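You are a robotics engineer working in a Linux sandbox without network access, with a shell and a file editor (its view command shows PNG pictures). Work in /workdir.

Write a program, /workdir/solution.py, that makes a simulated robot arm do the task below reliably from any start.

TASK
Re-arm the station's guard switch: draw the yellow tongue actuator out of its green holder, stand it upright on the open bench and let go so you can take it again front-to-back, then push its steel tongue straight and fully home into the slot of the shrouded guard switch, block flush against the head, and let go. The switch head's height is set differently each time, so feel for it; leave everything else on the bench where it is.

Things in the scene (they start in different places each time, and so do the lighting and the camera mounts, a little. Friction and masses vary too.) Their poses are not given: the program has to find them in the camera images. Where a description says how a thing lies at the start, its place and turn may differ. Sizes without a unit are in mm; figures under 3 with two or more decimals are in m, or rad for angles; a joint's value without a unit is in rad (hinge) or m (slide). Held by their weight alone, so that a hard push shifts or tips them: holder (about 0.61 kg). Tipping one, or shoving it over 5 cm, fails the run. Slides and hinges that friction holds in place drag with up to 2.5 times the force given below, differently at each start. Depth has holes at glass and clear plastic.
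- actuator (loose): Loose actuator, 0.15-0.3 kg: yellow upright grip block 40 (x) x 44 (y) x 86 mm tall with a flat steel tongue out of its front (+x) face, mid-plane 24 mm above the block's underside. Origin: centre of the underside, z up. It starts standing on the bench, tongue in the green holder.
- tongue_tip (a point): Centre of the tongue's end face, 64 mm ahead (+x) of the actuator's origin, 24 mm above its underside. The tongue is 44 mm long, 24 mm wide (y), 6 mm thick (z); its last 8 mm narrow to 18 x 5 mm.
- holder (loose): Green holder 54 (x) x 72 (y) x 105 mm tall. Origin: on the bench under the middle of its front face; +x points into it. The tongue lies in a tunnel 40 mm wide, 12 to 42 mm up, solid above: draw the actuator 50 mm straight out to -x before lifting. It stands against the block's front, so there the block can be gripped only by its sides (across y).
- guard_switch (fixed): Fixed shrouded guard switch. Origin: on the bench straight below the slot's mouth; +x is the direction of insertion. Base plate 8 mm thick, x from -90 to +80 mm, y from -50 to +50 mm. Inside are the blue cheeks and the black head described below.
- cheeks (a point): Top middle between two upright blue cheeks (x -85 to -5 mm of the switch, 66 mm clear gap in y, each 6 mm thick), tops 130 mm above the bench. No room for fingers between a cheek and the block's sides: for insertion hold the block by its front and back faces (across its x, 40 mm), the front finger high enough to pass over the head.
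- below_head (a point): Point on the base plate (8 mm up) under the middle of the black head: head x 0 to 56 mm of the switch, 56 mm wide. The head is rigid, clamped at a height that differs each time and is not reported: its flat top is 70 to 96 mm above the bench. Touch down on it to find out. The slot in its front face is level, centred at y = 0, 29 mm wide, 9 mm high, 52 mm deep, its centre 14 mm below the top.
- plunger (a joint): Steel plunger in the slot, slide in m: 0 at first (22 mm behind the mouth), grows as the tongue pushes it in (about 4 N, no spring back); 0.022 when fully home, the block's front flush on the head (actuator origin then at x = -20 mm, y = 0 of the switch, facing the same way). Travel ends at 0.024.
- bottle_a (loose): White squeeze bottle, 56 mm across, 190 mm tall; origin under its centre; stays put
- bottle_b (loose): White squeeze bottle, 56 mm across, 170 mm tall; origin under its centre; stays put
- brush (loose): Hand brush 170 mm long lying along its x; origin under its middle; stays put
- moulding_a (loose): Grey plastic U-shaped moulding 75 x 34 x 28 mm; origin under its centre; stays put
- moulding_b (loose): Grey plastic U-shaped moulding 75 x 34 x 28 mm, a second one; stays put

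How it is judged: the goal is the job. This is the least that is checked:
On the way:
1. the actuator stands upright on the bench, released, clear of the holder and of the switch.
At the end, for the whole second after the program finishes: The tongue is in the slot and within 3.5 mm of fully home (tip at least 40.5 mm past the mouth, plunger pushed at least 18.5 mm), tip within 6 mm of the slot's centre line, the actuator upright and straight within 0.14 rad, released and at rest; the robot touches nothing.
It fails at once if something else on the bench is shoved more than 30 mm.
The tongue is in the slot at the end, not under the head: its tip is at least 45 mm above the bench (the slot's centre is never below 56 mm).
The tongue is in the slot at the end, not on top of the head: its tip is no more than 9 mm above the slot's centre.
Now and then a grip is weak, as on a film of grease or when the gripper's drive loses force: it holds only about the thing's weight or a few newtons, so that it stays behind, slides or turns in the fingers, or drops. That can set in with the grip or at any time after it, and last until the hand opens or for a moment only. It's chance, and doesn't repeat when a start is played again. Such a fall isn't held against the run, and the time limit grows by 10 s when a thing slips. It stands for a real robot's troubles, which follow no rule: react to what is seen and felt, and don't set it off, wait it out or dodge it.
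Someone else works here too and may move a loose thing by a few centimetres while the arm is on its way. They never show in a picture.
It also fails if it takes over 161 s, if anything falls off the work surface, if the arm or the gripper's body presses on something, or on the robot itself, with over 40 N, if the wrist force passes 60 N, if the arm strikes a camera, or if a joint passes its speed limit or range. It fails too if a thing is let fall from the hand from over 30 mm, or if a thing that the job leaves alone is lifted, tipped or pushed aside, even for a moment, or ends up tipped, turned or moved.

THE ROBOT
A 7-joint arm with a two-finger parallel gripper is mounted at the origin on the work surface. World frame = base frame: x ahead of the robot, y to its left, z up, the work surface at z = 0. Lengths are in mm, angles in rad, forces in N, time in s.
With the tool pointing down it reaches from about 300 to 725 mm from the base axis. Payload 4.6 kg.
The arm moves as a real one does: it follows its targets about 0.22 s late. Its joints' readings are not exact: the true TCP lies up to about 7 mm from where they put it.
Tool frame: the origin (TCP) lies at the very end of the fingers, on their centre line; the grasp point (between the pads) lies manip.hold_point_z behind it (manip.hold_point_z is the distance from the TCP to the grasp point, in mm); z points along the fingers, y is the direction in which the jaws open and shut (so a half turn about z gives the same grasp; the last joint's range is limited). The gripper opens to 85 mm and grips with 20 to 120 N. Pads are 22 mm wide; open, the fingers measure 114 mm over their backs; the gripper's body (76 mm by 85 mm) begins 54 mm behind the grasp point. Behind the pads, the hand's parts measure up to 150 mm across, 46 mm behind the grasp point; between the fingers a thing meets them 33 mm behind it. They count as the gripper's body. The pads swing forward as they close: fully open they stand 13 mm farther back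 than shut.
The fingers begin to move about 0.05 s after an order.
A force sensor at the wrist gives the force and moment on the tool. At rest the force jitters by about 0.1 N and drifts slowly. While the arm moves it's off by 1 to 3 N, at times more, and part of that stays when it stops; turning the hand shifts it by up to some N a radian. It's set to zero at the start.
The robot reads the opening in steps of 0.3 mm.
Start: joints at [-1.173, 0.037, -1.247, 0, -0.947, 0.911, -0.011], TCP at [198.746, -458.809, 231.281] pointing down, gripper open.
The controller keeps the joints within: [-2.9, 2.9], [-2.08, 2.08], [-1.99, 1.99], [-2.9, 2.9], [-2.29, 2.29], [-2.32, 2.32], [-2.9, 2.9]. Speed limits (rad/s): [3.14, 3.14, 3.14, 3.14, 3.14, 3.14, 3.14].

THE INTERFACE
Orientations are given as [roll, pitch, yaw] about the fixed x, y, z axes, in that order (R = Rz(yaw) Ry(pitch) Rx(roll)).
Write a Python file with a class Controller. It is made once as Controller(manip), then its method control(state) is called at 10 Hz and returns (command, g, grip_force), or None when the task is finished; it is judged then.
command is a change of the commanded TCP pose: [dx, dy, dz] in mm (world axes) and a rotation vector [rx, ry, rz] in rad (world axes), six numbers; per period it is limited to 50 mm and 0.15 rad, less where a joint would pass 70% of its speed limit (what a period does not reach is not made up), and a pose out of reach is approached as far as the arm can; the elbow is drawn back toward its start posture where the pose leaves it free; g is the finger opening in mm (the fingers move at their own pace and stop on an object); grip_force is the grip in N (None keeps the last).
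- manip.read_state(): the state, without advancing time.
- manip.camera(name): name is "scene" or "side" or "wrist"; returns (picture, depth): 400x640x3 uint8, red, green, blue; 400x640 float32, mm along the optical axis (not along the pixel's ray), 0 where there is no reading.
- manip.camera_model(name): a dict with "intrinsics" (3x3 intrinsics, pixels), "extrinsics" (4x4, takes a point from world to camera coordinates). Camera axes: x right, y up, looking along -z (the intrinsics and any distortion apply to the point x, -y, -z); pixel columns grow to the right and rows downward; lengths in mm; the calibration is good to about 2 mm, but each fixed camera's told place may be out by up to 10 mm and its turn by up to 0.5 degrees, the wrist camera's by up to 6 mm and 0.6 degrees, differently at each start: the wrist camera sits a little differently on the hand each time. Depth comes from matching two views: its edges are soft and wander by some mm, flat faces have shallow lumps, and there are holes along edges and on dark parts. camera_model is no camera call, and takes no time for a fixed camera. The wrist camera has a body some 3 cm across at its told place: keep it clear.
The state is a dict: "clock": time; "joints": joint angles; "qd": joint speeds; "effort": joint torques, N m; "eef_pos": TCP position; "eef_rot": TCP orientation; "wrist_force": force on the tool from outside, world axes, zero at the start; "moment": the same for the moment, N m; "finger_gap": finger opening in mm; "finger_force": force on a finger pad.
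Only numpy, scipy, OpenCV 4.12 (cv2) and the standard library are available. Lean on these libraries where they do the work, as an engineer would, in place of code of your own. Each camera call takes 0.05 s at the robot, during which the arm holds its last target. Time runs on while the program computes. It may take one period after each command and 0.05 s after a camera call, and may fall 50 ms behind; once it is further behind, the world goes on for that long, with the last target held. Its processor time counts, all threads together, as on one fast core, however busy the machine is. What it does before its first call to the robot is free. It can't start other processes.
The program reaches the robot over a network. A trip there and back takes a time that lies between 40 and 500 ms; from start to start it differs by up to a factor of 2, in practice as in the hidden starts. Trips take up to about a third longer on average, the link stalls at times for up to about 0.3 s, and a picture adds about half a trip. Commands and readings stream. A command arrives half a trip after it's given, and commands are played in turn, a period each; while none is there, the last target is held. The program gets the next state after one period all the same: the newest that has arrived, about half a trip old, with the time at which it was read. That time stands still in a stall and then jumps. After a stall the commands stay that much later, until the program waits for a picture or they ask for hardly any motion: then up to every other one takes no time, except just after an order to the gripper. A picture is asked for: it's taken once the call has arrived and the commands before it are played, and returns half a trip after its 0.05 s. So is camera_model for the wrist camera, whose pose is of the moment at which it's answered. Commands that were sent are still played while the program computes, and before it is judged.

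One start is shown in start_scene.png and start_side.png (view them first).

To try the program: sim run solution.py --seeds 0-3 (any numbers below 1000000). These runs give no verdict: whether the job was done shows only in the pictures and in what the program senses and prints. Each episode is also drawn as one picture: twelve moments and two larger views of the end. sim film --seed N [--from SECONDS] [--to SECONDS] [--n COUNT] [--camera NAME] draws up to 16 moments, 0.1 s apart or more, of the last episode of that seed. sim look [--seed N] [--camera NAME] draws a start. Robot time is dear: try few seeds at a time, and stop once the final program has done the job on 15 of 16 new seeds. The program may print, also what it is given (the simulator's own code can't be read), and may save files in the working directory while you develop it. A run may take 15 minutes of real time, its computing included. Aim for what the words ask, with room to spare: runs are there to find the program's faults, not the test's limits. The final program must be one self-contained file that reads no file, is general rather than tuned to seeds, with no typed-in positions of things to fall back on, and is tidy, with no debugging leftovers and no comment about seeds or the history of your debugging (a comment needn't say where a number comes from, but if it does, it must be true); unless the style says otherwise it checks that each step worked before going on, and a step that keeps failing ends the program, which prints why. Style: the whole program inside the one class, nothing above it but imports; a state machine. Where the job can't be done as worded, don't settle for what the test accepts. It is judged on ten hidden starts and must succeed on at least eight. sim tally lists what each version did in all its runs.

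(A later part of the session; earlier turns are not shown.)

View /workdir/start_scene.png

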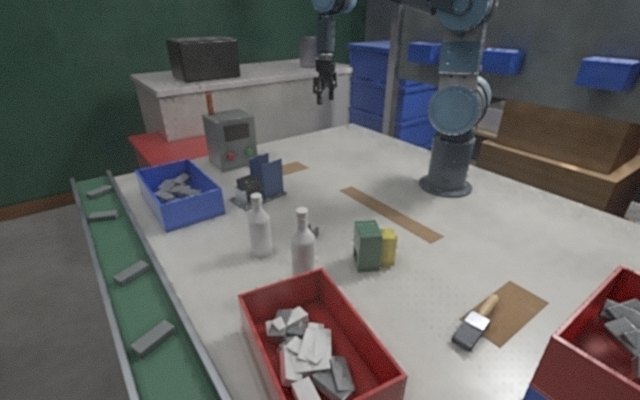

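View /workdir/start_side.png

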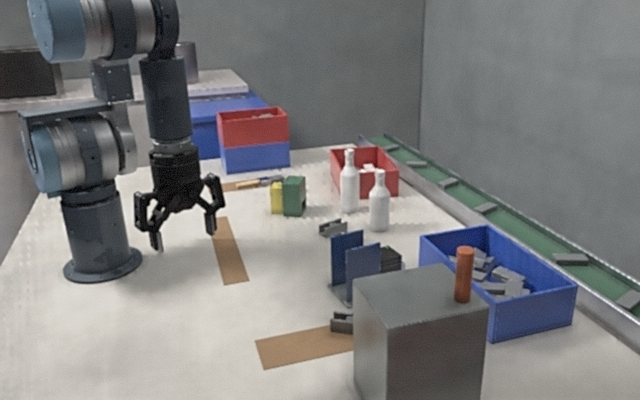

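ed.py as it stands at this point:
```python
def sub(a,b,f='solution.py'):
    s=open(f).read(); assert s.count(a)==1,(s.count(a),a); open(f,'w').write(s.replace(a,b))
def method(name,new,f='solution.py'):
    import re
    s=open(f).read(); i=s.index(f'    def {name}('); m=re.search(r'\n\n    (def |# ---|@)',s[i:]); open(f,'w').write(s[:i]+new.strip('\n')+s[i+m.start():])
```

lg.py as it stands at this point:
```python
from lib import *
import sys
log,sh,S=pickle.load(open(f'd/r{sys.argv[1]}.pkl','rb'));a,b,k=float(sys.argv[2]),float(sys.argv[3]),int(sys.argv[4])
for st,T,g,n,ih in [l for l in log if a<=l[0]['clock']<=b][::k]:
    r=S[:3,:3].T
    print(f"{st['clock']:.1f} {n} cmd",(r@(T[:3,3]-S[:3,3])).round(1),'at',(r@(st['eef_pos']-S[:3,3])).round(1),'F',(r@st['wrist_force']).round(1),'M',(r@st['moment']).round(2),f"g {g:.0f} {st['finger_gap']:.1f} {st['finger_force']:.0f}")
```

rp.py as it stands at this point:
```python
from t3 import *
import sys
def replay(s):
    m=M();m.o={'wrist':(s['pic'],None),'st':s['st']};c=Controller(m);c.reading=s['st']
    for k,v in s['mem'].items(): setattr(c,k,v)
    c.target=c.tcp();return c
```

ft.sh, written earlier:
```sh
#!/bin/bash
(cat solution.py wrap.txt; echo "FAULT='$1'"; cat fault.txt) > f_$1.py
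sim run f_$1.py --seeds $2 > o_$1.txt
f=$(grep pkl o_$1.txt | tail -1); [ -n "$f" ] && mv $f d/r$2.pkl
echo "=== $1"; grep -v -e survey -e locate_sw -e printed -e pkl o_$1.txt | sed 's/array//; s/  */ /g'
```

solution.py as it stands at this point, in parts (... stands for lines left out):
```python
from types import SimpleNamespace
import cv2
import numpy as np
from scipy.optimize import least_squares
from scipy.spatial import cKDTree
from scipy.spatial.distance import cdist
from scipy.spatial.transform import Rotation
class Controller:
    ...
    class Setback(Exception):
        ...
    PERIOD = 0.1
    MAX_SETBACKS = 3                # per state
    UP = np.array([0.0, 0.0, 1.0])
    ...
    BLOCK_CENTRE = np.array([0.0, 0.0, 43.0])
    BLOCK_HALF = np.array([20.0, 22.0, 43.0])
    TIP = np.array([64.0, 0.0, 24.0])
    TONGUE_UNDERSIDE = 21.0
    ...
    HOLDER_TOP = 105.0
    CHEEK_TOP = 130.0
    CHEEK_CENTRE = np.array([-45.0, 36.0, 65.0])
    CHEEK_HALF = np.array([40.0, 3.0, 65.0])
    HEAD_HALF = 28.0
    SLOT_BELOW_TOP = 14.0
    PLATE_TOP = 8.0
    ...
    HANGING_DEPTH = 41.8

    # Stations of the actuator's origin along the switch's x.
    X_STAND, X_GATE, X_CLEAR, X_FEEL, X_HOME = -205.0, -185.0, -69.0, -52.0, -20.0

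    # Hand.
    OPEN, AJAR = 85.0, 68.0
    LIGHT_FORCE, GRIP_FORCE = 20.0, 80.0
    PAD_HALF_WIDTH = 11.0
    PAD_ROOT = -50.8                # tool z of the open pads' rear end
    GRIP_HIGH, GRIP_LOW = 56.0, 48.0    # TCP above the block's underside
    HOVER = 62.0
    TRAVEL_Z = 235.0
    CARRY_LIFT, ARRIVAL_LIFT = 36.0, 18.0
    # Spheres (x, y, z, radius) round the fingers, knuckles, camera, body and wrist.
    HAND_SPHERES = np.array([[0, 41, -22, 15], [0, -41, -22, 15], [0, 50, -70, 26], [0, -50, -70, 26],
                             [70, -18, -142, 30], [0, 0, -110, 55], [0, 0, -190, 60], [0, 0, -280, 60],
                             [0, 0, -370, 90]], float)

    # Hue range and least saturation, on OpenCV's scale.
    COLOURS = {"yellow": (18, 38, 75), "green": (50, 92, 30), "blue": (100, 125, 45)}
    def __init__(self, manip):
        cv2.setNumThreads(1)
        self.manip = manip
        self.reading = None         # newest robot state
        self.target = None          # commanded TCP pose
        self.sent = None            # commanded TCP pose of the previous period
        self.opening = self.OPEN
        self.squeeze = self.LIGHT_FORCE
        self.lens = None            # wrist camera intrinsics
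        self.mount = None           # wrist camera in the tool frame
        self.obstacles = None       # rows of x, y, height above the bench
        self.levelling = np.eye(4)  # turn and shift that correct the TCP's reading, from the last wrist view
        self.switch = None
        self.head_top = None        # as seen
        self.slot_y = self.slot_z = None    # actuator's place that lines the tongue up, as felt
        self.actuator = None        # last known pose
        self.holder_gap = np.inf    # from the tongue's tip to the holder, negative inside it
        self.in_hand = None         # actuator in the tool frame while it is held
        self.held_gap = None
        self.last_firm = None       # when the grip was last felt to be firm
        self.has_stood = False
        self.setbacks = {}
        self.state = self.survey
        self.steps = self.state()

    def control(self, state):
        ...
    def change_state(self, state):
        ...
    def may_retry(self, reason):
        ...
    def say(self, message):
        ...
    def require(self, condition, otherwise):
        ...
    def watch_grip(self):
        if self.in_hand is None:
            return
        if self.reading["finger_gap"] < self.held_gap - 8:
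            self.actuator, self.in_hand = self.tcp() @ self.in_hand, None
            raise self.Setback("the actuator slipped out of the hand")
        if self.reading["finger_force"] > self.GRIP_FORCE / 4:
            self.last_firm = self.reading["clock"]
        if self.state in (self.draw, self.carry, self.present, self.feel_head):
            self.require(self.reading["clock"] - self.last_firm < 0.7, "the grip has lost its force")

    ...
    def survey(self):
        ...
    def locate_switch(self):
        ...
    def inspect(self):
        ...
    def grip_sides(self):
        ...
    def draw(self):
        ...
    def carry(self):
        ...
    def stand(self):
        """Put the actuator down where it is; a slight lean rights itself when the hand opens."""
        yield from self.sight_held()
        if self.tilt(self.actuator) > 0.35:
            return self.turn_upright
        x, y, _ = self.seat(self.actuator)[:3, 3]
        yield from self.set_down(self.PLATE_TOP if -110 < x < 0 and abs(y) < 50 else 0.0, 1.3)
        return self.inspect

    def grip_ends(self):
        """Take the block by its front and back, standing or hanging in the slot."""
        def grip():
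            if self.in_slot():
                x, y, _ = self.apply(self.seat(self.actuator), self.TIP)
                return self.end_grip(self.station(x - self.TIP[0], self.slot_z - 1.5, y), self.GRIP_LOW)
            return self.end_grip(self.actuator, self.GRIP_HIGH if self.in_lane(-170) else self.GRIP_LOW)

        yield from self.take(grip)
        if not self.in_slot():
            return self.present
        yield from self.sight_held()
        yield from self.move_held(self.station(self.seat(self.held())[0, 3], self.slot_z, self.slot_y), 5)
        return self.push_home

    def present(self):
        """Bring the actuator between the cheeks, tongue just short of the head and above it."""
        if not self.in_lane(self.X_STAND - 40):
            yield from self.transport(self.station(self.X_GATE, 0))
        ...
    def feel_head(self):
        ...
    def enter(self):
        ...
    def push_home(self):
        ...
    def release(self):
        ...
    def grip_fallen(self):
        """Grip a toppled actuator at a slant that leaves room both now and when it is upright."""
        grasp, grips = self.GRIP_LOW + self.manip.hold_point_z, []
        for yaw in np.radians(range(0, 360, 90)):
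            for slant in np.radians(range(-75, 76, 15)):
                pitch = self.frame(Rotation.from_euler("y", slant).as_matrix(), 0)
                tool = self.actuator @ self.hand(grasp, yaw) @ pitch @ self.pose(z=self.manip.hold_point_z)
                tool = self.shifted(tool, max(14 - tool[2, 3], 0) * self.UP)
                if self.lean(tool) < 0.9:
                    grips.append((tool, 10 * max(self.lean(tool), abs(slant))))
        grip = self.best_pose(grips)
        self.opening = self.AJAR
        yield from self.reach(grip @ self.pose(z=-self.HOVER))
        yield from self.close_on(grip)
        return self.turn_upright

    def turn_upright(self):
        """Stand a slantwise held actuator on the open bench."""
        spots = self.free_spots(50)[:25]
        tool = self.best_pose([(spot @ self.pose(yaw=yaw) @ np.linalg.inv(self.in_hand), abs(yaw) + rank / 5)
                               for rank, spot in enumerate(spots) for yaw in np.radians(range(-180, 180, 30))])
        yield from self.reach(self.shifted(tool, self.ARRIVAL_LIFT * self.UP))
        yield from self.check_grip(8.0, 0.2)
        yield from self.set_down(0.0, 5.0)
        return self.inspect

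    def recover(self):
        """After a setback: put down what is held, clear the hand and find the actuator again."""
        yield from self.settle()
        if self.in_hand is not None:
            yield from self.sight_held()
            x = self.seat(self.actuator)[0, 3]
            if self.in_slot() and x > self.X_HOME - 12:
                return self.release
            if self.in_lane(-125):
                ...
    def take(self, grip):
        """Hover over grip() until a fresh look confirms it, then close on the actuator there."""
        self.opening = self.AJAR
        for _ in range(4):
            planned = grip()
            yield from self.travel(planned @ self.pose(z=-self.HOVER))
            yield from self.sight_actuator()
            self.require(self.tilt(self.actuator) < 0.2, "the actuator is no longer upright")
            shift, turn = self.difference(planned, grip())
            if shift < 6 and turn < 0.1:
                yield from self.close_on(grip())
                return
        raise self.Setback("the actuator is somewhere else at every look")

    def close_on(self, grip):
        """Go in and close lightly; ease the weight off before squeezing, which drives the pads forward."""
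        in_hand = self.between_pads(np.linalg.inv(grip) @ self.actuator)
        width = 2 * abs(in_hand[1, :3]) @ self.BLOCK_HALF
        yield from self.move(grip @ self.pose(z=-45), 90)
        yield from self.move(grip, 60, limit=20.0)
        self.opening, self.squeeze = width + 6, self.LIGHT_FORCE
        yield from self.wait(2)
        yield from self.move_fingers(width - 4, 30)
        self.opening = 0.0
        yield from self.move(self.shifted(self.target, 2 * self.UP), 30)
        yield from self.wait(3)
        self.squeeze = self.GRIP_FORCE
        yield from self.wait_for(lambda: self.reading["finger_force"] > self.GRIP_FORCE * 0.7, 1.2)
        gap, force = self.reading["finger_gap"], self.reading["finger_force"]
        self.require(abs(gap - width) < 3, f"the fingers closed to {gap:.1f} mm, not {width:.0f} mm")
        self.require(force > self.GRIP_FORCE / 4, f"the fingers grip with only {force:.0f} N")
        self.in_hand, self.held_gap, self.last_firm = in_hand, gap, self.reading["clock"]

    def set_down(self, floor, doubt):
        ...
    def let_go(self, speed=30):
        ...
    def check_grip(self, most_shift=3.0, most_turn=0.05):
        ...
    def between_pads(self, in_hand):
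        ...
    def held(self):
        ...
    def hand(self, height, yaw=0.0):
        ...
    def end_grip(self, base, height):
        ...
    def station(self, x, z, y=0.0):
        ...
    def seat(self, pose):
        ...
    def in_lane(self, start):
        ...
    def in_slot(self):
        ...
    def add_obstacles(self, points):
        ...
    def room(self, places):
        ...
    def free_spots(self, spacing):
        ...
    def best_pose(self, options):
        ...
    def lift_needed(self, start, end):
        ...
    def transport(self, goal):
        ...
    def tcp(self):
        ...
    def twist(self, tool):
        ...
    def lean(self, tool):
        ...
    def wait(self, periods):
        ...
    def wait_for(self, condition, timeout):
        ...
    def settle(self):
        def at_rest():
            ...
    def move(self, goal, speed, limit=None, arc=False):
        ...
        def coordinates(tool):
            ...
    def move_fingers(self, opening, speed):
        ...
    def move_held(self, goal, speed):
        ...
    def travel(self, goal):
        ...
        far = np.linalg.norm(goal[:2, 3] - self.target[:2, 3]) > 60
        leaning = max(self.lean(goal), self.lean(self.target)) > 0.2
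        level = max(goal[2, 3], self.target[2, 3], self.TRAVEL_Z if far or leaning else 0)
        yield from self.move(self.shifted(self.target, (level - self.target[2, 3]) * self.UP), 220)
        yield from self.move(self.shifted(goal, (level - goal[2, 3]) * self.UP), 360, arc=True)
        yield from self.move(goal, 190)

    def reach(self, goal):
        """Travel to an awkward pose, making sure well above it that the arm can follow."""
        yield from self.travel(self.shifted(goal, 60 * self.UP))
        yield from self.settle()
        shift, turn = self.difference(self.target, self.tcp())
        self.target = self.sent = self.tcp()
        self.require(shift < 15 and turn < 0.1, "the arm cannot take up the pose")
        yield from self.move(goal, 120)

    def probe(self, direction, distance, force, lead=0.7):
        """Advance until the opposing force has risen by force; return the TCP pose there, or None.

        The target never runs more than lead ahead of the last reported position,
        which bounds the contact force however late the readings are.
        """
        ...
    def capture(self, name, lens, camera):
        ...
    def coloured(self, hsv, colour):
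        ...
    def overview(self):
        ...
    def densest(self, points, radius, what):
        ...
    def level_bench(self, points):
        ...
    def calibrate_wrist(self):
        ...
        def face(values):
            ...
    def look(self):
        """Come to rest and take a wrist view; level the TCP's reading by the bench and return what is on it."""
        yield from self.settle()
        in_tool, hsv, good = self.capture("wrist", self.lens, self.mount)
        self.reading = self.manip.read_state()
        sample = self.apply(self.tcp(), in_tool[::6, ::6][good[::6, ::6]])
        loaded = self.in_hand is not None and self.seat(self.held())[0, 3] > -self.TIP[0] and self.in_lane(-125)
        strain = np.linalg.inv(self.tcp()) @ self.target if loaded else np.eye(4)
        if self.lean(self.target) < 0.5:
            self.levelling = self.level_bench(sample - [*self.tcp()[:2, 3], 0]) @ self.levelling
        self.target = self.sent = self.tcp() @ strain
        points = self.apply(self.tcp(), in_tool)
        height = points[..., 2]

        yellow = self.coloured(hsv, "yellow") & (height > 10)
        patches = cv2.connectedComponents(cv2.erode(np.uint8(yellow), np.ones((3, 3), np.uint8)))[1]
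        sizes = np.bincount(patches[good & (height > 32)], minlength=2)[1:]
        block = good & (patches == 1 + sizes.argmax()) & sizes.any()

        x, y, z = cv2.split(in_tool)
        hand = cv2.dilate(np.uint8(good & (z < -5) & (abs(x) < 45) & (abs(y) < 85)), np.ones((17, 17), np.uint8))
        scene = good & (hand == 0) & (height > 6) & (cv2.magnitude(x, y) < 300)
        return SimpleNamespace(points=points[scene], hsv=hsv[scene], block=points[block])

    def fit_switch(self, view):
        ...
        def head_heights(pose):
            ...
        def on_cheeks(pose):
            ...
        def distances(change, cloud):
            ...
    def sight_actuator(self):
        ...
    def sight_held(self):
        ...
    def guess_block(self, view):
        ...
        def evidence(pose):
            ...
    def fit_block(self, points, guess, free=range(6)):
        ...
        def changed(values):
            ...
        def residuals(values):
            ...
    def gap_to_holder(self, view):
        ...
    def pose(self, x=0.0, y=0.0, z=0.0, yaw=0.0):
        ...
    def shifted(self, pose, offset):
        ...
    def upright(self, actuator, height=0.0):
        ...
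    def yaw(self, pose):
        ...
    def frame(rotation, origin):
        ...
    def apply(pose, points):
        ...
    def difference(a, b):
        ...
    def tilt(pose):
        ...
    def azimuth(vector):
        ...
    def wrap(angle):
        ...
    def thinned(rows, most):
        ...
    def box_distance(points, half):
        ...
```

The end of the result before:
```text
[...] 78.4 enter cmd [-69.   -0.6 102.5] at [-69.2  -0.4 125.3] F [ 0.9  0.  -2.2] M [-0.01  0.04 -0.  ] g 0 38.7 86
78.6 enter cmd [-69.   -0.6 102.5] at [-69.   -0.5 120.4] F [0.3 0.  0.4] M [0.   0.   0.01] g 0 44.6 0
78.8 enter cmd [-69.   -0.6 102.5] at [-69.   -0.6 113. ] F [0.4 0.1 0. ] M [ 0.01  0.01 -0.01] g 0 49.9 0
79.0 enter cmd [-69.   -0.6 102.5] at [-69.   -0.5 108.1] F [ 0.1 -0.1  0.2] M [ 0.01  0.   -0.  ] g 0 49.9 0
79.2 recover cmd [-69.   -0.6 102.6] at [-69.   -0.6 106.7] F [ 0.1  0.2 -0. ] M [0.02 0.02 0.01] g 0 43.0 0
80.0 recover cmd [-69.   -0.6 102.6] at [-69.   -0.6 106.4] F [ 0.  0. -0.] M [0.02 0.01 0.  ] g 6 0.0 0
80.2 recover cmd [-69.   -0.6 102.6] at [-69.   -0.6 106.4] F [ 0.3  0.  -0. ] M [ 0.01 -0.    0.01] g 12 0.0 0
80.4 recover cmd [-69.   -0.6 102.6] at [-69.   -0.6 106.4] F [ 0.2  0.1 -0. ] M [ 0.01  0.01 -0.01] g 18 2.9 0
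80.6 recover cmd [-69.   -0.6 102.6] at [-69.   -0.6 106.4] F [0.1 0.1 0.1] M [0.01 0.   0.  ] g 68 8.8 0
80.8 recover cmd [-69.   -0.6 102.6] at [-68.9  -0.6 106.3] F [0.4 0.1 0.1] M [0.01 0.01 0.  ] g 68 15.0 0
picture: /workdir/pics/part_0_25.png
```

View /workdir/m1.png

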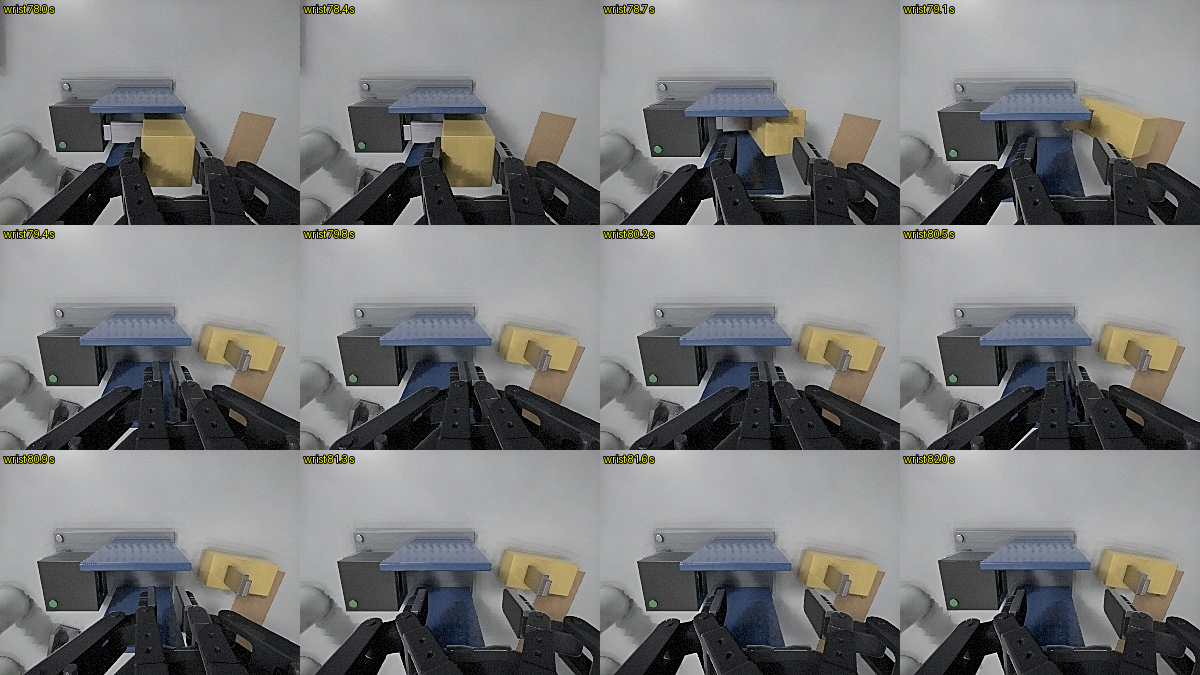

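```bash
cd /workdir; python3 - <<'E'
from ed import *
method('grip_ends','''
    def grip_ends(self):
        """Take the block by its front and back, standing or hanging in the slot."""
        def grip():
            below_cheeks = self.difference(self.switch, self.actuator)[0] < 180 and not self.in_slot()
            return self.end_grip(self.actuator, self.GRIP_HIGH if below_cheeks else self.GRIP_LOW)

        yield from self.take(grip)
        if not self.in_slot():
            return self.present
        yield from self.sight_held()
        yield from self.move_held(self.station(self.seat(self.held())[0, 3] - 2, self.slot_z, self.slot_y), 8)
        return self.push_home
''')
sub("self.tilt(self.actuator) < 0.2,","self.tilt(self.actuator) < 0.35,")
sub('''        yield from self.wait(3)
        self.squeeze = self.GRIP_FORCE
''','''        yield
        for self.squeeze in np.linspace(self.LIGHT_FORCE, self.GRIP_FORCE, 5):
            yield
''')
method('turn_upright','''
    def turn_upright(self):
        """Stand a slantwise held actuator on open bench; what the hand cannot lean, gravity finishes."""
        grip = np.linalg.inv(self.in_hand)
        excess = max(1 - self.MAX_LEAN / self.lean(grip), 0)
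        grip = self.frame((Rotation.align_vectors([-self.UP], [grip[:3, 2]])[0] ** excess).as_matrix(), 0) @ grip
        tool = self.best_pose([(spot @ self.pose(yaw=yaw) @ grip, abs(yaw) + rank / 5)
                               for rank, spot in enumerate(self.free_spots(50)[:25])
                               for yaw in np.radians(range(-180, 180, 30))])
        yield from self.reach(self.shifted(tool, self.ARRIVAL_LIFT * self.UP))
        yield from self.check_grip(8.0, 0.2)
        yield from self.set_down(0.0, 5.0)
        return self.inspect
''')
sub("    HOVER = 62.0\n","    HOVER = 62.0\n    MAX_LEAN = 1.1                  # from straight down, with the fingers near the bench\n")
sub("self.slot_y = self.slot_z = None   ","self.slot_y, self.slot_z = 0.0, None   ")
s=open('fault.txt').read()
i=s.index("    def grip_ends")
s=s[:i]+'''    def set_down(s,floor,doubt):
        if FAULT in('back','side','side2') and not s.fired:
            s.fired=True
            r={'back':[0,-.75,0],'side':[.75,0,0],'side2':[-.75,0,0]}[FAULT]
            B=s.upright(s.held(),24)
            if FAULT=='back': B=s.pose(430,0,24,yaw=1.3)
            yield from s.move_held(B@s.frame(Rotation.from_rotvec(r).as_matrix(),0),60); yield from s.settle()
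            s.k=8; print('FAULT',s.reading['clock']); yield from s.wait(7); yield from s.move(s.target@s.pose(z=-40),100); yield from s.wait(20)
        yield from Dev.set_down(s,floor,doubt)
'''
open('fault.txt','w').write(s)
E
./ft.sh shroud 25; ./ft.sh side 22; ./ft.sh short 24; ./ft.sh back 21
```

```text
=== shroud
seed 25: ran (107.35 s, 0.3 s of it while the program computed)
 peaks (forces smoothed over 0.04 s; joint_speed as a share of its limit): {'wrist_N': 25.32, 'joint_speed': 0.47}
 # 14.6 end inspect F2 (([587. , 196.9, -0.1, 0. , 0. , -20.8]), np.float64(-39.7))
 # 22.1 end grip_sides F14 ('inhand', ([ -0., 0., 56., 180., 0., 0.]), 43.0, 70)
 # 25.0 end draw F3 ('inhand', ([ 0.9, 0. , 56.8, 180. , 0. , 0. ]), 42.7, 84)
 # 30.0 end carry F3 ('inhand', ([ 0.9, 0. , 56.8, 180. , 0. , 0. ]), 42.7, 84)
 # 37.7 end stand F14 
 # 39.2 end inspect F1 (([ 332.1, -204.8, -0.1, 0. , 0. , 12.6]), inf)
 # 47.0 end grip_ends F17 ('inhand', ([ -0., 0., 48., -180., 0., -90.]), 39.2, 83)
 # 51.6 end present F3 ('inhand', ([ 0.4, 0. , 48.7, 179.9, 0. , -90. ]), 39.2, 82)
 60.1 s, feel_head: the head's top is felt at 83.8 mm, seen at 84.1 mm
 # 60.1 end feel_head F9 ('inhand', ([ 0.4, 0. , 48.7, 179.9, 0. , -90. ]), 39.2, 82)
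 FAULT 60.5
 62.2 s, enter: what is seen does not fit the actuator; trying again
 # 62.2 end enter F3 ('inhand', ([ 0.4, 0. , 48.7, 179.9, 0. , -90. ]), 0.0, 0)
 62.2 s, recover: the actuator slipped out of the hand; trying again
 # 62.2 end recover F0 
 # 67.0 end recover F1 
 # 67.7 end inspect F1 (([ 452. , -188.4, 7.9, 0. , 0. , 16.2]), inf)
 # 73.7 end grip_ends F15 ('inhand', ([ 0., 0., 56., 180., 0., -90.]), 39.0, 70)
 # 77.2 end present F3 ('inhand', ([ -1.4, 0. , 56.7, 179.9, 0. , -90. ]), 38.7, 83)
 85.8 s, feel_head: the head's top is felt at 83.7 mm, seen at 84.1 mm
 # 85.8 end feel_head F9 ('inhand', ([ -1.5, 0. , 56.7, 180. , 0. , -90. ]), 38.7, 83)
 # 92.0 end enter F3 ('inhand', ([ -1.6, 0. , 56.7, -179.9, 0. , -90. ]), 38.7, 83)
 # 99.9 end push_home F17 ('inhand', ([ -1.6, 0. , 56.7, -179.9, 0. , -90. ]), 38.7, 84)
 # 104.2 end release F25 
 105.7 s, inspect: done: tongue 42.4 mm in, -0.8 mm off centre, 0.094 rad off straight
 # 105.7 end inspect F1 (([ 513.6, -166. , 42.7, 0.1, -5.3, 11.3]), inf)
seed 25 drawn, picture: /workdir/pics/film_31_25.png
1 run
=== side
seed 22: stopped at 40.24 s: the force at the wrist passed 60 N (40.24 s, 0.07 s of it while the program computed)
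 peaks (forces smoothed over 0.04 s; joint_speed as a share of its limit): {'wrist_N': 61.78, 'joint_speed': 0.5}
 # 15.5 end inspect F2 (([ 558. , -160.3, -0.2, 0. , 0. , 32.4]), np.float64(-40.0))
 # 23.3 end grip_sides F15 ('inhand', ([ 0., 0., 56., 180., 0., 0.]), 43.0, 70)
 # 26.5 end draw F3 ('inhand', ([ 1.7, 0. , 56.9, 180. , 0.4, 0. ]), 42.7, 84)
 # 30.4 end carry F4 ('inhand', ([ 1.7, 0. , 56.9, 180. , 0.4, 0. ]), 42.7, 85)
 FAULT 35.325
seed 22 drawn, picture: /workdir/pics/film_32_22.png
1 run
=== short
seed 24: ran (108.02 s, 0.11 s of it while the program computed)
 peaks (forces smoothed over 0.04 s; joint_speed as a share of its limit): {'wrist_N': 30.54, 'joint_speed': 0.4}
 # 19.0 end inspect F3 (([ 422.6, -182.4, -0.1, 0. , 0. , 15.3]), np.float64(-40.5))
 # 27.4 end grip_sides F17 ('inhand', ([ -0., 0., 56., 180., 0., 0.]), 43.5, 22)
 # 30.6 end draw F3 ('inhand', ([ 1.8, 0. , 58.4, 180. , 0.2, 0. ]), 43.8, 22)
 # 34.9 end carry F4 ('inhand', ([ 1.8, 0. , 58.4, 180. , 0.2, 0. ]), 42.7, 82)
 # 43.1 end stand F17 
 # 44.8 end inspect F2 (([364.7, 219.5, -0.2, 0. , 0. , -15.1]), inf)
 # 52.8 end grip_ends F17 ('inhand', ([ -0., 0., 48., 180., 0., 90.]), 39.2, 68)
 # 57.7 end present F5 ('inhand', ([ 0.5, 0. , 48.6, 180. , 0. , 90. ]), 39.2, 82)
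 66.5 s, feel_head: the head's top is felt at 85.8 mm, seen at 85.5 mm
 # 66.5 end feel_head F10 ('inhand', ([ 0.7, 0. , 48.6, -179.9, 0. , 90. ]), 39.2, 83)
 # 73.4 end enter F4 ('inhand', ([ 0.4, 0. , 48.6, 179.9, 0. , 90. ]), 39.2, 83)
 # 81.0 end push_home F5 ('inhand', ([ 0.4, 0. , 48.6, 179.9, 0. , 90. ]), 39.0, 83)
 # 85.4 end release F5 
 87.2 s, inspect: not home: tongue 38.0 mm in, -0.2 mm off centre, 0.096 rad off straight; trying again
 # 87.2 end inspect F3 (([539.8, 169.6, 43.5, 0.1, -5.5, -15.7]), inf)
 # 96.3 end grip_ends F31 ('inhand', ([ 0.4, -0. , 48.8, -180. , 0. , 90. ]), 39.0, 84)
 # 100.3 end push_home F30 ('inhand', ([ 0.4, -0. , 48.8, -180. , 0. , 90. ]), 39.0, 88)
 # 104.7 end release F25 
 106.4 s, inspect: done: tongue 42.0 mm in, -0.0 mm off centre, 0.088 rad off straight
 # 106.4 end inspect F3 (([543.6, 169.1, 44.1, 0.1, -5. , -16.1]), inf)
seed 24 drawn, picture: /workdir/pics/film_33_24.png
1 run
=== back
seed 21: ran (134.57 s, 0.25 s of it while the program computed)
 peaks (forces smoothed over 0.04 s; joint_speed as a share of its limit): {'wrist_N': 26.55, 'joint_speed': 0.64}
 # 15.5 end inspect F2 (([439.7, 268.4, -0. , 0. , 0. , -18.1]), np.float64(-39.3))
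 # 23.3 end grip_sides F16 ('inhand', ([ -0., -0., 56., 180., 0., 0.]), 43.0, 70)
 # 26.4 end draw F3 ('inhand', ([ 1.4, 0. , 56.7, 180. , 0. , 0. ]), 42.7, 84)
 # 31.1 end carry F3 ('inhand', ([ 1.4, 0. , 56.7, 180. , 0. , 0. ]), 42.7, 84)
 FAULT 38.8167
 40.3 s, stand: the actuator slipped out of the hand; trying again
 # 40.3 end stand F25 
 # 47.3 end recover F3 
 51.8 s, inspect: the actuator is not upright; trying again
 # 51.8 end inspect F2 (([381.2, 2.5, 22.1, -90.2, -0.3, 160.1]), inf)
 # 60.1 end grip_fallen F8 ('inhand', ([ 53.6, 0. , 21.8, 120. , 0. , -90. ]), 39.0, 68)
 # 82.9 end turn_upright F16 
 # 87.7 end inspect F2 (([ 226.5, -274.9, 0.1, 0. , 0. , 15.5]), inf)
 # 95.0 end grip_ends F16 ('inhand', ([ 0., 0., 48., 180., 0., -90.]), 39.2, 68)
 # 101.6 end present F3 ('inhand', ([ -1. , 0. , 48.5, 179.9, 0. , -90. ]), 39.2, 83)
 110.7 s, feel_head: the head's top is felt at 88.5 mm, seen at 88.1 mm
 # 110.7 end feel_head F9 ('inhand', ([ -1. , 0. , 48.5, 179.9, 0. , -90. ]), 39.2, 82)
 # 117.5 end enter F3 ('inhand', ([ -0.9, 0. , 48.5, 179.9, 0. , -90. ]), 39.2, 82)
 # 126.8 end push_home F15 ('inhand', ([ -0.9, 0. , 48.5, 179.9, 0. , -90. ]), 39.2, 83)
 # 131.1 end release F26 
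 132.9 s, inspect: done: tongue 42.1 mm in, -1.8 mm off centre, 0.091 rad off straight
 # 132.9 end inspect F2 (([ 430.4, -228.1, 46.8, -0. , -5.1, -15.9]), inf)
seed 21 drawn, picture: /workdir/pics/film_34_21.png
1 run
```

```bash
cd /workdir; sim film --seed 22 --from 35.3 --to 40.2 --n 12 --camera wrist; cp $(ls -t pics/*.png | head -1) m1.png;  sim film --seed 21 --from 52 --to 86 --n 12 --camera scene; cp $(ls -t pics/*.png | head -1) m2.png; python3 lg.py 21 60 83 10
```

View /workdir/m1.png

View /workdir/m2.png

```text
picture: /workdir/pics/part_1_22.png
picture: /workdir/pics/part_2_21.png
60.1 turn_upright cmd [-131.4  152.3   19.7] at [-131.4  152.5   18.8] F [-1.4 -0.1 -2.3] M [-0.63  0.05 -0.04] g 0 39.0 68
61.1 turn_upright cmd [-131.4  152.3  231.3] at [-131.4  152.2   52.9] F [-1.  -0.2 -3.8] M [-0.66  0.05 -0.04] g 0 39.0 82
62.1 turn_upright cmd [-131.1  113.1  235. ] at [-131.5  151.7  236.3] F [-1.1 -0.2 -2.8] M [-0.6   0.04 -0.03] g 0 39.0 82
63.1 turn_upright cmd [-151.4   10.1  235. ] at [-134.2   96.5  236.3] F [-1.5  0.8 -2.6] M [-0.2   0.12 -0.01] g 0 39.0 83
64.1 turn_upright cmd [-194.9  -74.5  235. ] at [-159.5   -9.5  237.9] F [-0.8 -0.3 -2.1] M [-0.05 -0.53  0.03] g 0 39.0 83
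65.1 turn_upright cmd [-208.9  -93.2  204.2] at [-200.9  -82.1  237.3] F [-1.6  0.5 -1.7] M [-0.79 -0.62  0.03] g 0 39.0 83
66.1 turn_upright cmd [-208.9  -93.2  135.3] at [-208.9  -93.4  171.8] F [-0.2  1.6 -2.4] M [-0.92 -0.57  0.02] g 0 39.0 83
67.1 turn_upright cmd [-208.9  -93.2  135.3] at [-208.9  -93.2  137.8] F [-0.4  0.6 -1.3] M [-0.9  -0.55  0.02] g 0 39.0 83
68.1 turn_upright cmd [-208.9  -93.2   75.3] at [-208.9  -93.   133.5] F [-0.2  1.  -0.7] M [-0.86 -0.52  0.01] g 0 39.0 83
69.9 turn_upright cmd [-209.1  -93.    70.6] at [-209.1  -93.    78.2] F [-0.5  0.6 -1.5] M [-0.91 -0.5   0.02] g 0 39.0 83
70.9 turn_upright cmd [-209.1  -93.    61.4] at [-209.   -93.5   67. ] F [-0.3  0.8 -1.4] M [-0.91 -0.53  0.02] g 0 39.0 83
71.9 turn_upright cmd [-209.1  -93.    60.5] at [-208.9  -93.2   64. ] F [-0.4  0.8 -1.6] M [-0.9  -0.51  0.02] g 0 39.0 83
72.9 turn_upright cmd [-209.1  -93.    59.3] at [-209.   -93.2   63.1] F [-0.4  0.6 -1.4] M [-0.9  -0.52  0.03] g 0 39.0 83
73.9 turn_upright cmd [-209.1  -93.    58.2] at [-209.   -93.1   62. ] F [-0.3  0.7 -1.7] M [-0.9  -0.52  0.01] g 0 39.0 83
74.9 turn_upright cmd [-209.1  -93.    57.1] at [-209.   -93.2   60.9] F [-0.2  0.8 -1.4] M [-0.9  -0.53  0.02] g 0 39.0 83
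75.9 turn_upright cmd [-209.1  -93.    56. ] at [-208.9  -93.2   59.8] F [-0.3  0.7 -1.3] M [-0.9  -0.52  0.02] g 0 39.0 83
76.9 turn_upright cmd [-209.1  -93.    54.8] at [-208.9  -93.2   58.6] F [-0.5  0.8 -1.7] M [-0.9  -0.52  0.01] g 0 39.0 83
77.9 turn_upright cmd [-209.1  -93.    53.6] at [-208.9  -93.2   57.4] F [-0.3  0.9 -1.4] M [-0.9  -0.52  0.02] g 0 39.0 83
78.9 turn_upright cmd [-209.1  -93.    52.5] at [-208.9  -93.2   56.3] F [-0.1  0.9 -1.5] M [-0.89 -0.52  0.01] g 0 39.0 83
79.9 turn_upright cmd [-209.1  -93.    51.3] at [-208.9  -93.3   55.1] F [-0.3  1.  -1.5] M [-0.91 -0.5   0.01] g 0 39.0 83
80.9 turn_upright cmd [-209.1  -93.    51.4] at [-209.   -93.1   54.4] F [ 2.2 -0.6  9.9] M [ 0.25  0.13 -0.14] g 48 39.0 84
81.9 turn_upright cmd [-208.3  -94.3   52.2] at [-208.9  -93.2   54. ] F [-0.2  0.8  1.3] M [-0.53 -0.32  0.01] g 68 62.7 0
82.9 inspect cmd [-178.8 -145.5   90.9] at [-202.5 -104.6   61.9] F [-0.8  1.   1.4] M [-0.53 -0.33  0.02] g 68 68.1 0
```

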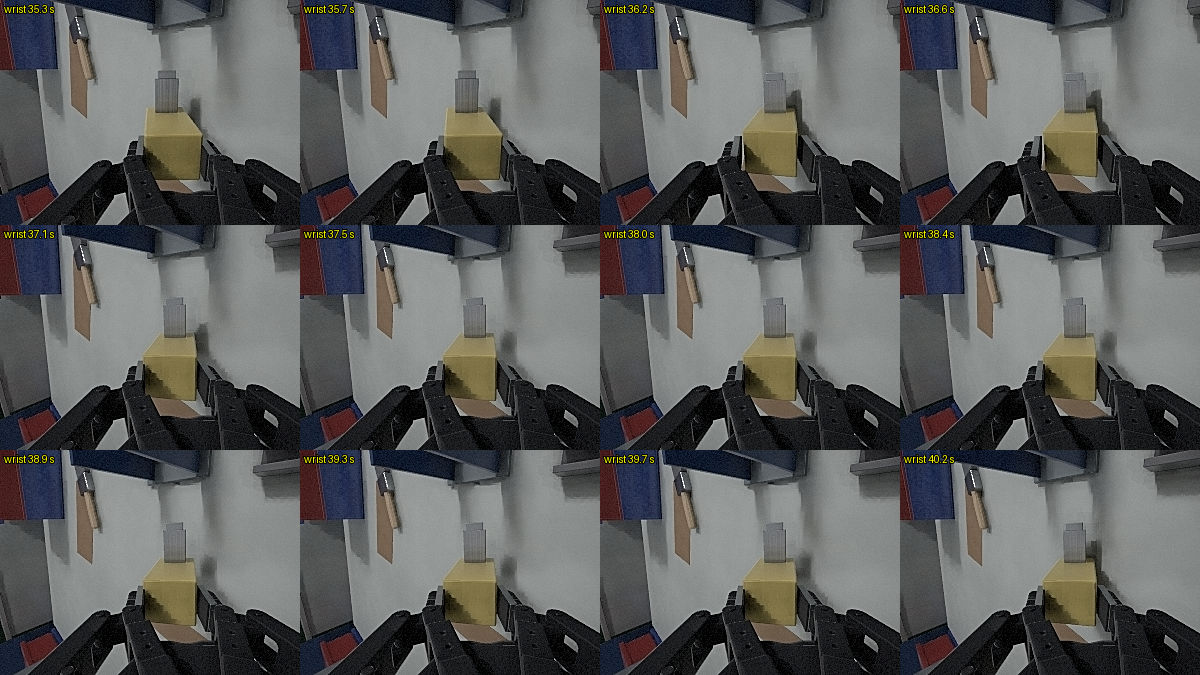

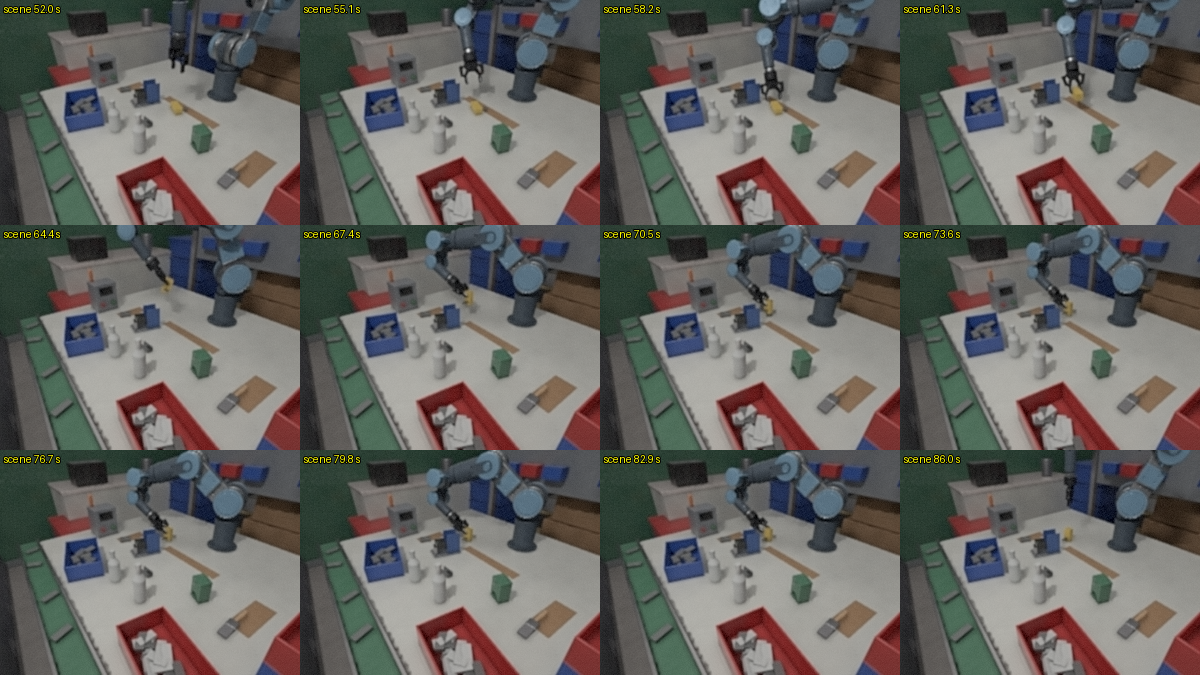

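```bash
cd /workdir; python3 - <<'E'
from ed import *
method('set_down','''
    def set_down(self, floor):
        """Lower the actuator to near the floor, feel for the rest of the way, and let go."""
        held = self.held()
        lowest = self.apply(held, self.BLOCK_CENTRE)[2] - abs(held[2, :3]) @ self.BLOCK_HALF
        yield from self.move(self.shifted(self.target, min(floor + 4 - lowest, 0) * self.UP), 50)
        if (yield from self.probe(-self.UP, 7.0, 2.5, lead=0.9)) is None:
            self.say("no firm contact; the actuator seems to give way in the fingers")
        yield from self.let_go()
''')
sub("else 0.0, 1.3)","else 0.0)")
sub("self.set_down(0.0, 5.0)","self.set_down(0.0)")
method('reach','''
    def reach(self, goal):
        """Travel to an awkward pose, making sure well above it that the arm can follow."""
        above = self.shifted(goal, 50 * self.UP)
        yield from self.travel(above)
        yield from self.look()
        shift, turn = self.difference(above, self.tcp())
        self.require(shift < 20 and turn < 0.1, "the arm cannot take up the pose")
        yield from self.move(goal, 120)
''')
sub('''        if self.lean(self.target) < 0.5:
            self.levelling = self.level_bench(sample - [*self.tcp()[:2, 3], 0]) @ self.levelling
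''','''        self.levelling = self.level_bench(sample[np.linalg.norm(sample, axis=1) < 400]) @ self.levelling
''')
sub("[good[::6, ::6]])\n","[good[::6, ::6]]) - [*self.tcp()[:2, 3], 0]\n")
sub("LIGHT_FORCE, GRIP_FORCE = 20.0, 80.0","LIGHT_FORCE, FIRM_FORCE, GRIP_FORCE = 20.0, 52.0, 80.0")
sub('''self.reading["finger_force"] > self.GRIP_FORCE / 4:''','''self.reading["finger_force"] > self.FIRM_FORCE:''')
sub("self.GRIP_FORCE * 0.7, 1.2","self.FIRM_FORCE, 1.4")
sub("force > self.GRIP_FORCE / 4,","force > self.FIRM_FORCE,")
s=open('fault.txt').read()
i=s.index("    def set_down")
s=s[:i]+'''    def stand(s):
        if FAULT=='back' and not s.fired:
            s.fired=True
            yield from s.move_held(s.station(-150,24)@s.frame(Rotation.from_rotvec([0,-.62,0]).as_matrix(),0),30); yield from s.settle()
            s.k=15; print('FAULT',s.reading['clock']); yield from s.wait(40)
        return (yield from Dev.stand(s))
'''
open('fault.txt','w').write(s)
E
python3 - <<'E'
from rp import *
log,sh,S=pickle.load(open('d/r21.pkl','rb'))
for s in sh[3:]:
    if s['name']=='wrist':
        c=replay(s);run(c.look());print(round(s['st']['clock'],1),s['state'],d(c.levelling),s['st']['joints'].round(2))
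E
./ft.sh back 2; ./ft.sh carry 26
```

```text
6.6 locate_switch [ 0.   0.  -3.2  0.4  0.3  0. ] [-0.48 -0.11 -1.37 -0.   -1.03  0.86  1.56]
9.6 locate_switch [ 0.   0.  -3.3  0.5  0.3  0. ] [-0.51 -0.1  -1.5  -0.   -0.99  0.74  1.33]
15.5 inspect [ 0.   0.  -3.6 -0.1  1.  -0. ] [ 0.55  0.08 -1.2   0.01 -0.92  0.94 -0.02]
20.0 grip_sides [ 0.   0.  -3.6  0.   0.7  0. ] [ 0.55  0.09 -1.43 -0.02 -0.89  0.73  0.87]
26.4 draw [ 0.   0.  -3.5 -0.   0.7 -0. ] [ 0.63  0.01 -1.63 -0.01 -0.89  0.6   0.94]
32.8 stand [ 0.   0.  -2.5  0.9  0.5  0. ] [-0.77 -0.37 -1.88  0.01 -1.27  0.35 -0.5 ]
47.3 recover [ 0.   0.  -0.3  0.7  0.8  0. ] [-1.    0.04 -1.45  0.65 -1.12  0.98 -2.09]
51.8 inspect [ 0.   0.  -2.7  0.5  0.8  0. ] [-0.11 -0.32 -1.52 -0.01 -1.17  0.79 -0.02]
69.8 turn_upright [0.  0.  0.2 0.7 0.4 0. ] [-1.13  0.83 -0.98  0.22 -0.89  1.46  0.24]
87.7 inspect [ 0.   0.  -2.8  0.9  0.2  0. ] [-0.91 -0.42 -1.59  0.01 -1.19  0.78 -0.03]
91.7 grip_ends [ 0.   0.  -2.6  0.8  0.1  0. ] [-0.88 -0.43 -1.87 -0.01 -1.13  0.55  0.42]
101.6 present [ 0.   0.  -3.1  0.5  0.3  0. ] [-0.51 -0.13 -1.62 -0.02 -1.05  0.61  1.32]
110.7 feel_head [ 0.   0.  -3.1  0.5  0.3  0. ] [-0.52 -0.16 -1.65 -0.   -1.    0.64  1.31]
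113.1 enter [ 0.   0.  -3.1  0.5  0.3  0. ] [-0.52 -0.15 -1.68 -0.   -0.98  0.61  1.31]
132.9 inspect [ 0.   0.  -3.3  0.5  0.3  0. ] [-0.5  -0.07 -1.47 -0.   -0.97  0.76  1.33]
=== back
seed 2: ran (114.91 s, 0.09 s of it while the program computed)
 peaks (forces smoothed over 0.04 s; joint_speed as a share of its limit): {'wrist_N': 29.16, 'joint_speed': 0.66}
 # 15.2 end inspect F3 (([535.2, 202.4, -0.1, 0. , 0. , -0.5]), np.float64(-39.7))
 # 22.3 end grip_sides F15 ('inhand', ([ 0., 0., 56., 180., 0., 0.]), 43.3, 54)
 # 25.5 end draw F3 ('inhand', ([ 1.6, 0. , 56.9, 180. , 0.1, 0. ]), 42.7, 84)
 # 29.1 end carry F4 ('inhand', ([ 1.6, 0. , 56.9, 180. , 0.1, 0. ]), 42.7, 84)
 FAULT 31.5583
 33.8 s, stand: the actuator slipped out of the hand; trying again
 # 33.8 end stand F3 
 # 40.9 end recover F2 
 44.5 s, inspect: the actuator does not stand on open bench; trying again
 # 44.5 end inspect F2 (([ 478.6, -190.3, -0.1, 0. , 0. , -14.6]), inf)
 # 51.4 end grip_sides F7 ('inhand', ([ 0., -0., 56., 180., 0., 0.]), 43.3, 54)
 # 53.5 end draw F3 ('inhand', ([ -1.7, 0. , 56.3, 180. , -0.1, 0. ]), 42.7, 84)
 # 55.5 end carry F3 ('inhand', ([ -1.7, 0. , 56.3, 180. , -0.1, 0. ]), 42.7, 84)
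 # 67.3 end stand F18 
 # 69.1 end inspect F2 (([ 429.7, -179.3, -0. , 0. , 0. , -17.7]), inf)
 # 77.0 end grip_ends F15 ('inhand', ([ -0., 0., 48., 180., 0., -90.]), 39.5, 53)
 # 82.0 end present F3 ('inhand', ([ -0.1, 0. , 48.5, 180. , 0. , -90. ]), 39.2, 82)
 91.3 s, feel_head: the head's top is felt at 86.6 mm, seen at 86.4 mm
 # 91.3 end feel_head F10 ('inhand', ([ -0.1, 0. , 48.6, 180. , 0. , -90. ]), 39.2, 83)
 # 98.1 end enter F3 ('inhand', ([ -0.2, 0. , 48.5, -179.9, 0. , -90. ]), 39.2, 83)
 # 107.0 end push_home F18 ('inhand', ([ -0.2, 0. , 48.5, -179.9, 0. , -90. ]), 39.2, 84)
 # 111.5 end release F30 
 113.3 s, inspect: done: tongue 42.4 mm in, 0.2 mm off centre, 0.084 rad off straight
 # 113.3 end inspect F1 (([ 605.4, -235.5, 45.1, -0.2, -4.8, -17.5]), inf)
seed 2 drawn, picture: /workdir/pics/film_35_2.png
1 run
=== carry
seed 26: ran (71.48 s, 0.11 s of it while the program computed)
 peaks (forces smoothed over 0.04 s; joint_speed as a share of its limit): {'wrist_N': 30.36, 'joint_speed': 0.47}
 # 13.5 end inspect F3 (([569.3, 250.1, -0.3, 0. , 0. , 9.6]), np.float64(-40.1))
 # 19.5 end grip_sides F15 ('inhand', ([ 0., -0., 56., 180., 0., 0.]), 43.3, 53)
 # 22.3 end draw F3 ('inhand', ([ 1. , 0. , 57. , 180. , 0.1, 0. ]), 42.7, 84)
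 # 25.6 end carry F3 ('inhand', ([ 1. , 0. , 57. , 180. , 0.1, 0. ]), 42.7, 85)
 FAULT 25.5583
 # 30.8 end stand F24 
 # 32.8 end inspect F1 (([368.3, -75.1, -0.4, 0. , 0. , -13. ]), inf)
 # 40.4 end grip_ends F18 ('inhand', ([ -0., 0., 48., 180., 0., 90.]), 39.5, 53)
 # 44.9 end present F3 ('inhand', ([ 0.3, 0. , 48.7, -179.9, 0. , 90. ]), 39.0, 82)
 52.3 s, feel_head: the head's top is felt at 76.4 mm, seen at 76.4 mm
 # 52.3 end feel_head F9 ('inhand', ([ 0.5, 0. , 48.7, -179.8, 0. , 90. ]), 39.0, 83)
 # 58.1 end enter F3 ('inhand', ([ 0.1, 0. , 48.7, 180. , 0. , 90. ]), 39.0, 83)
 # 64.3 end push_home F19 ('inhand', ([ 0.1, 0. , 48.7, 180. , 0. , 90. ]), 39.0, 84)
 # 68.6 end release F31 
 70.0 s, inspect: done: tongue 42.0 mm in, 2.4 mm off centre, 0.088 rad off straight
 # 70.0 end inspect F1 (([ 561.1, -118.8, 34.9, 0.2, -5. , -13. ]), inf)
seed 26 drawn, picture: /workdir/pics/film_36_26.png
1 run
```

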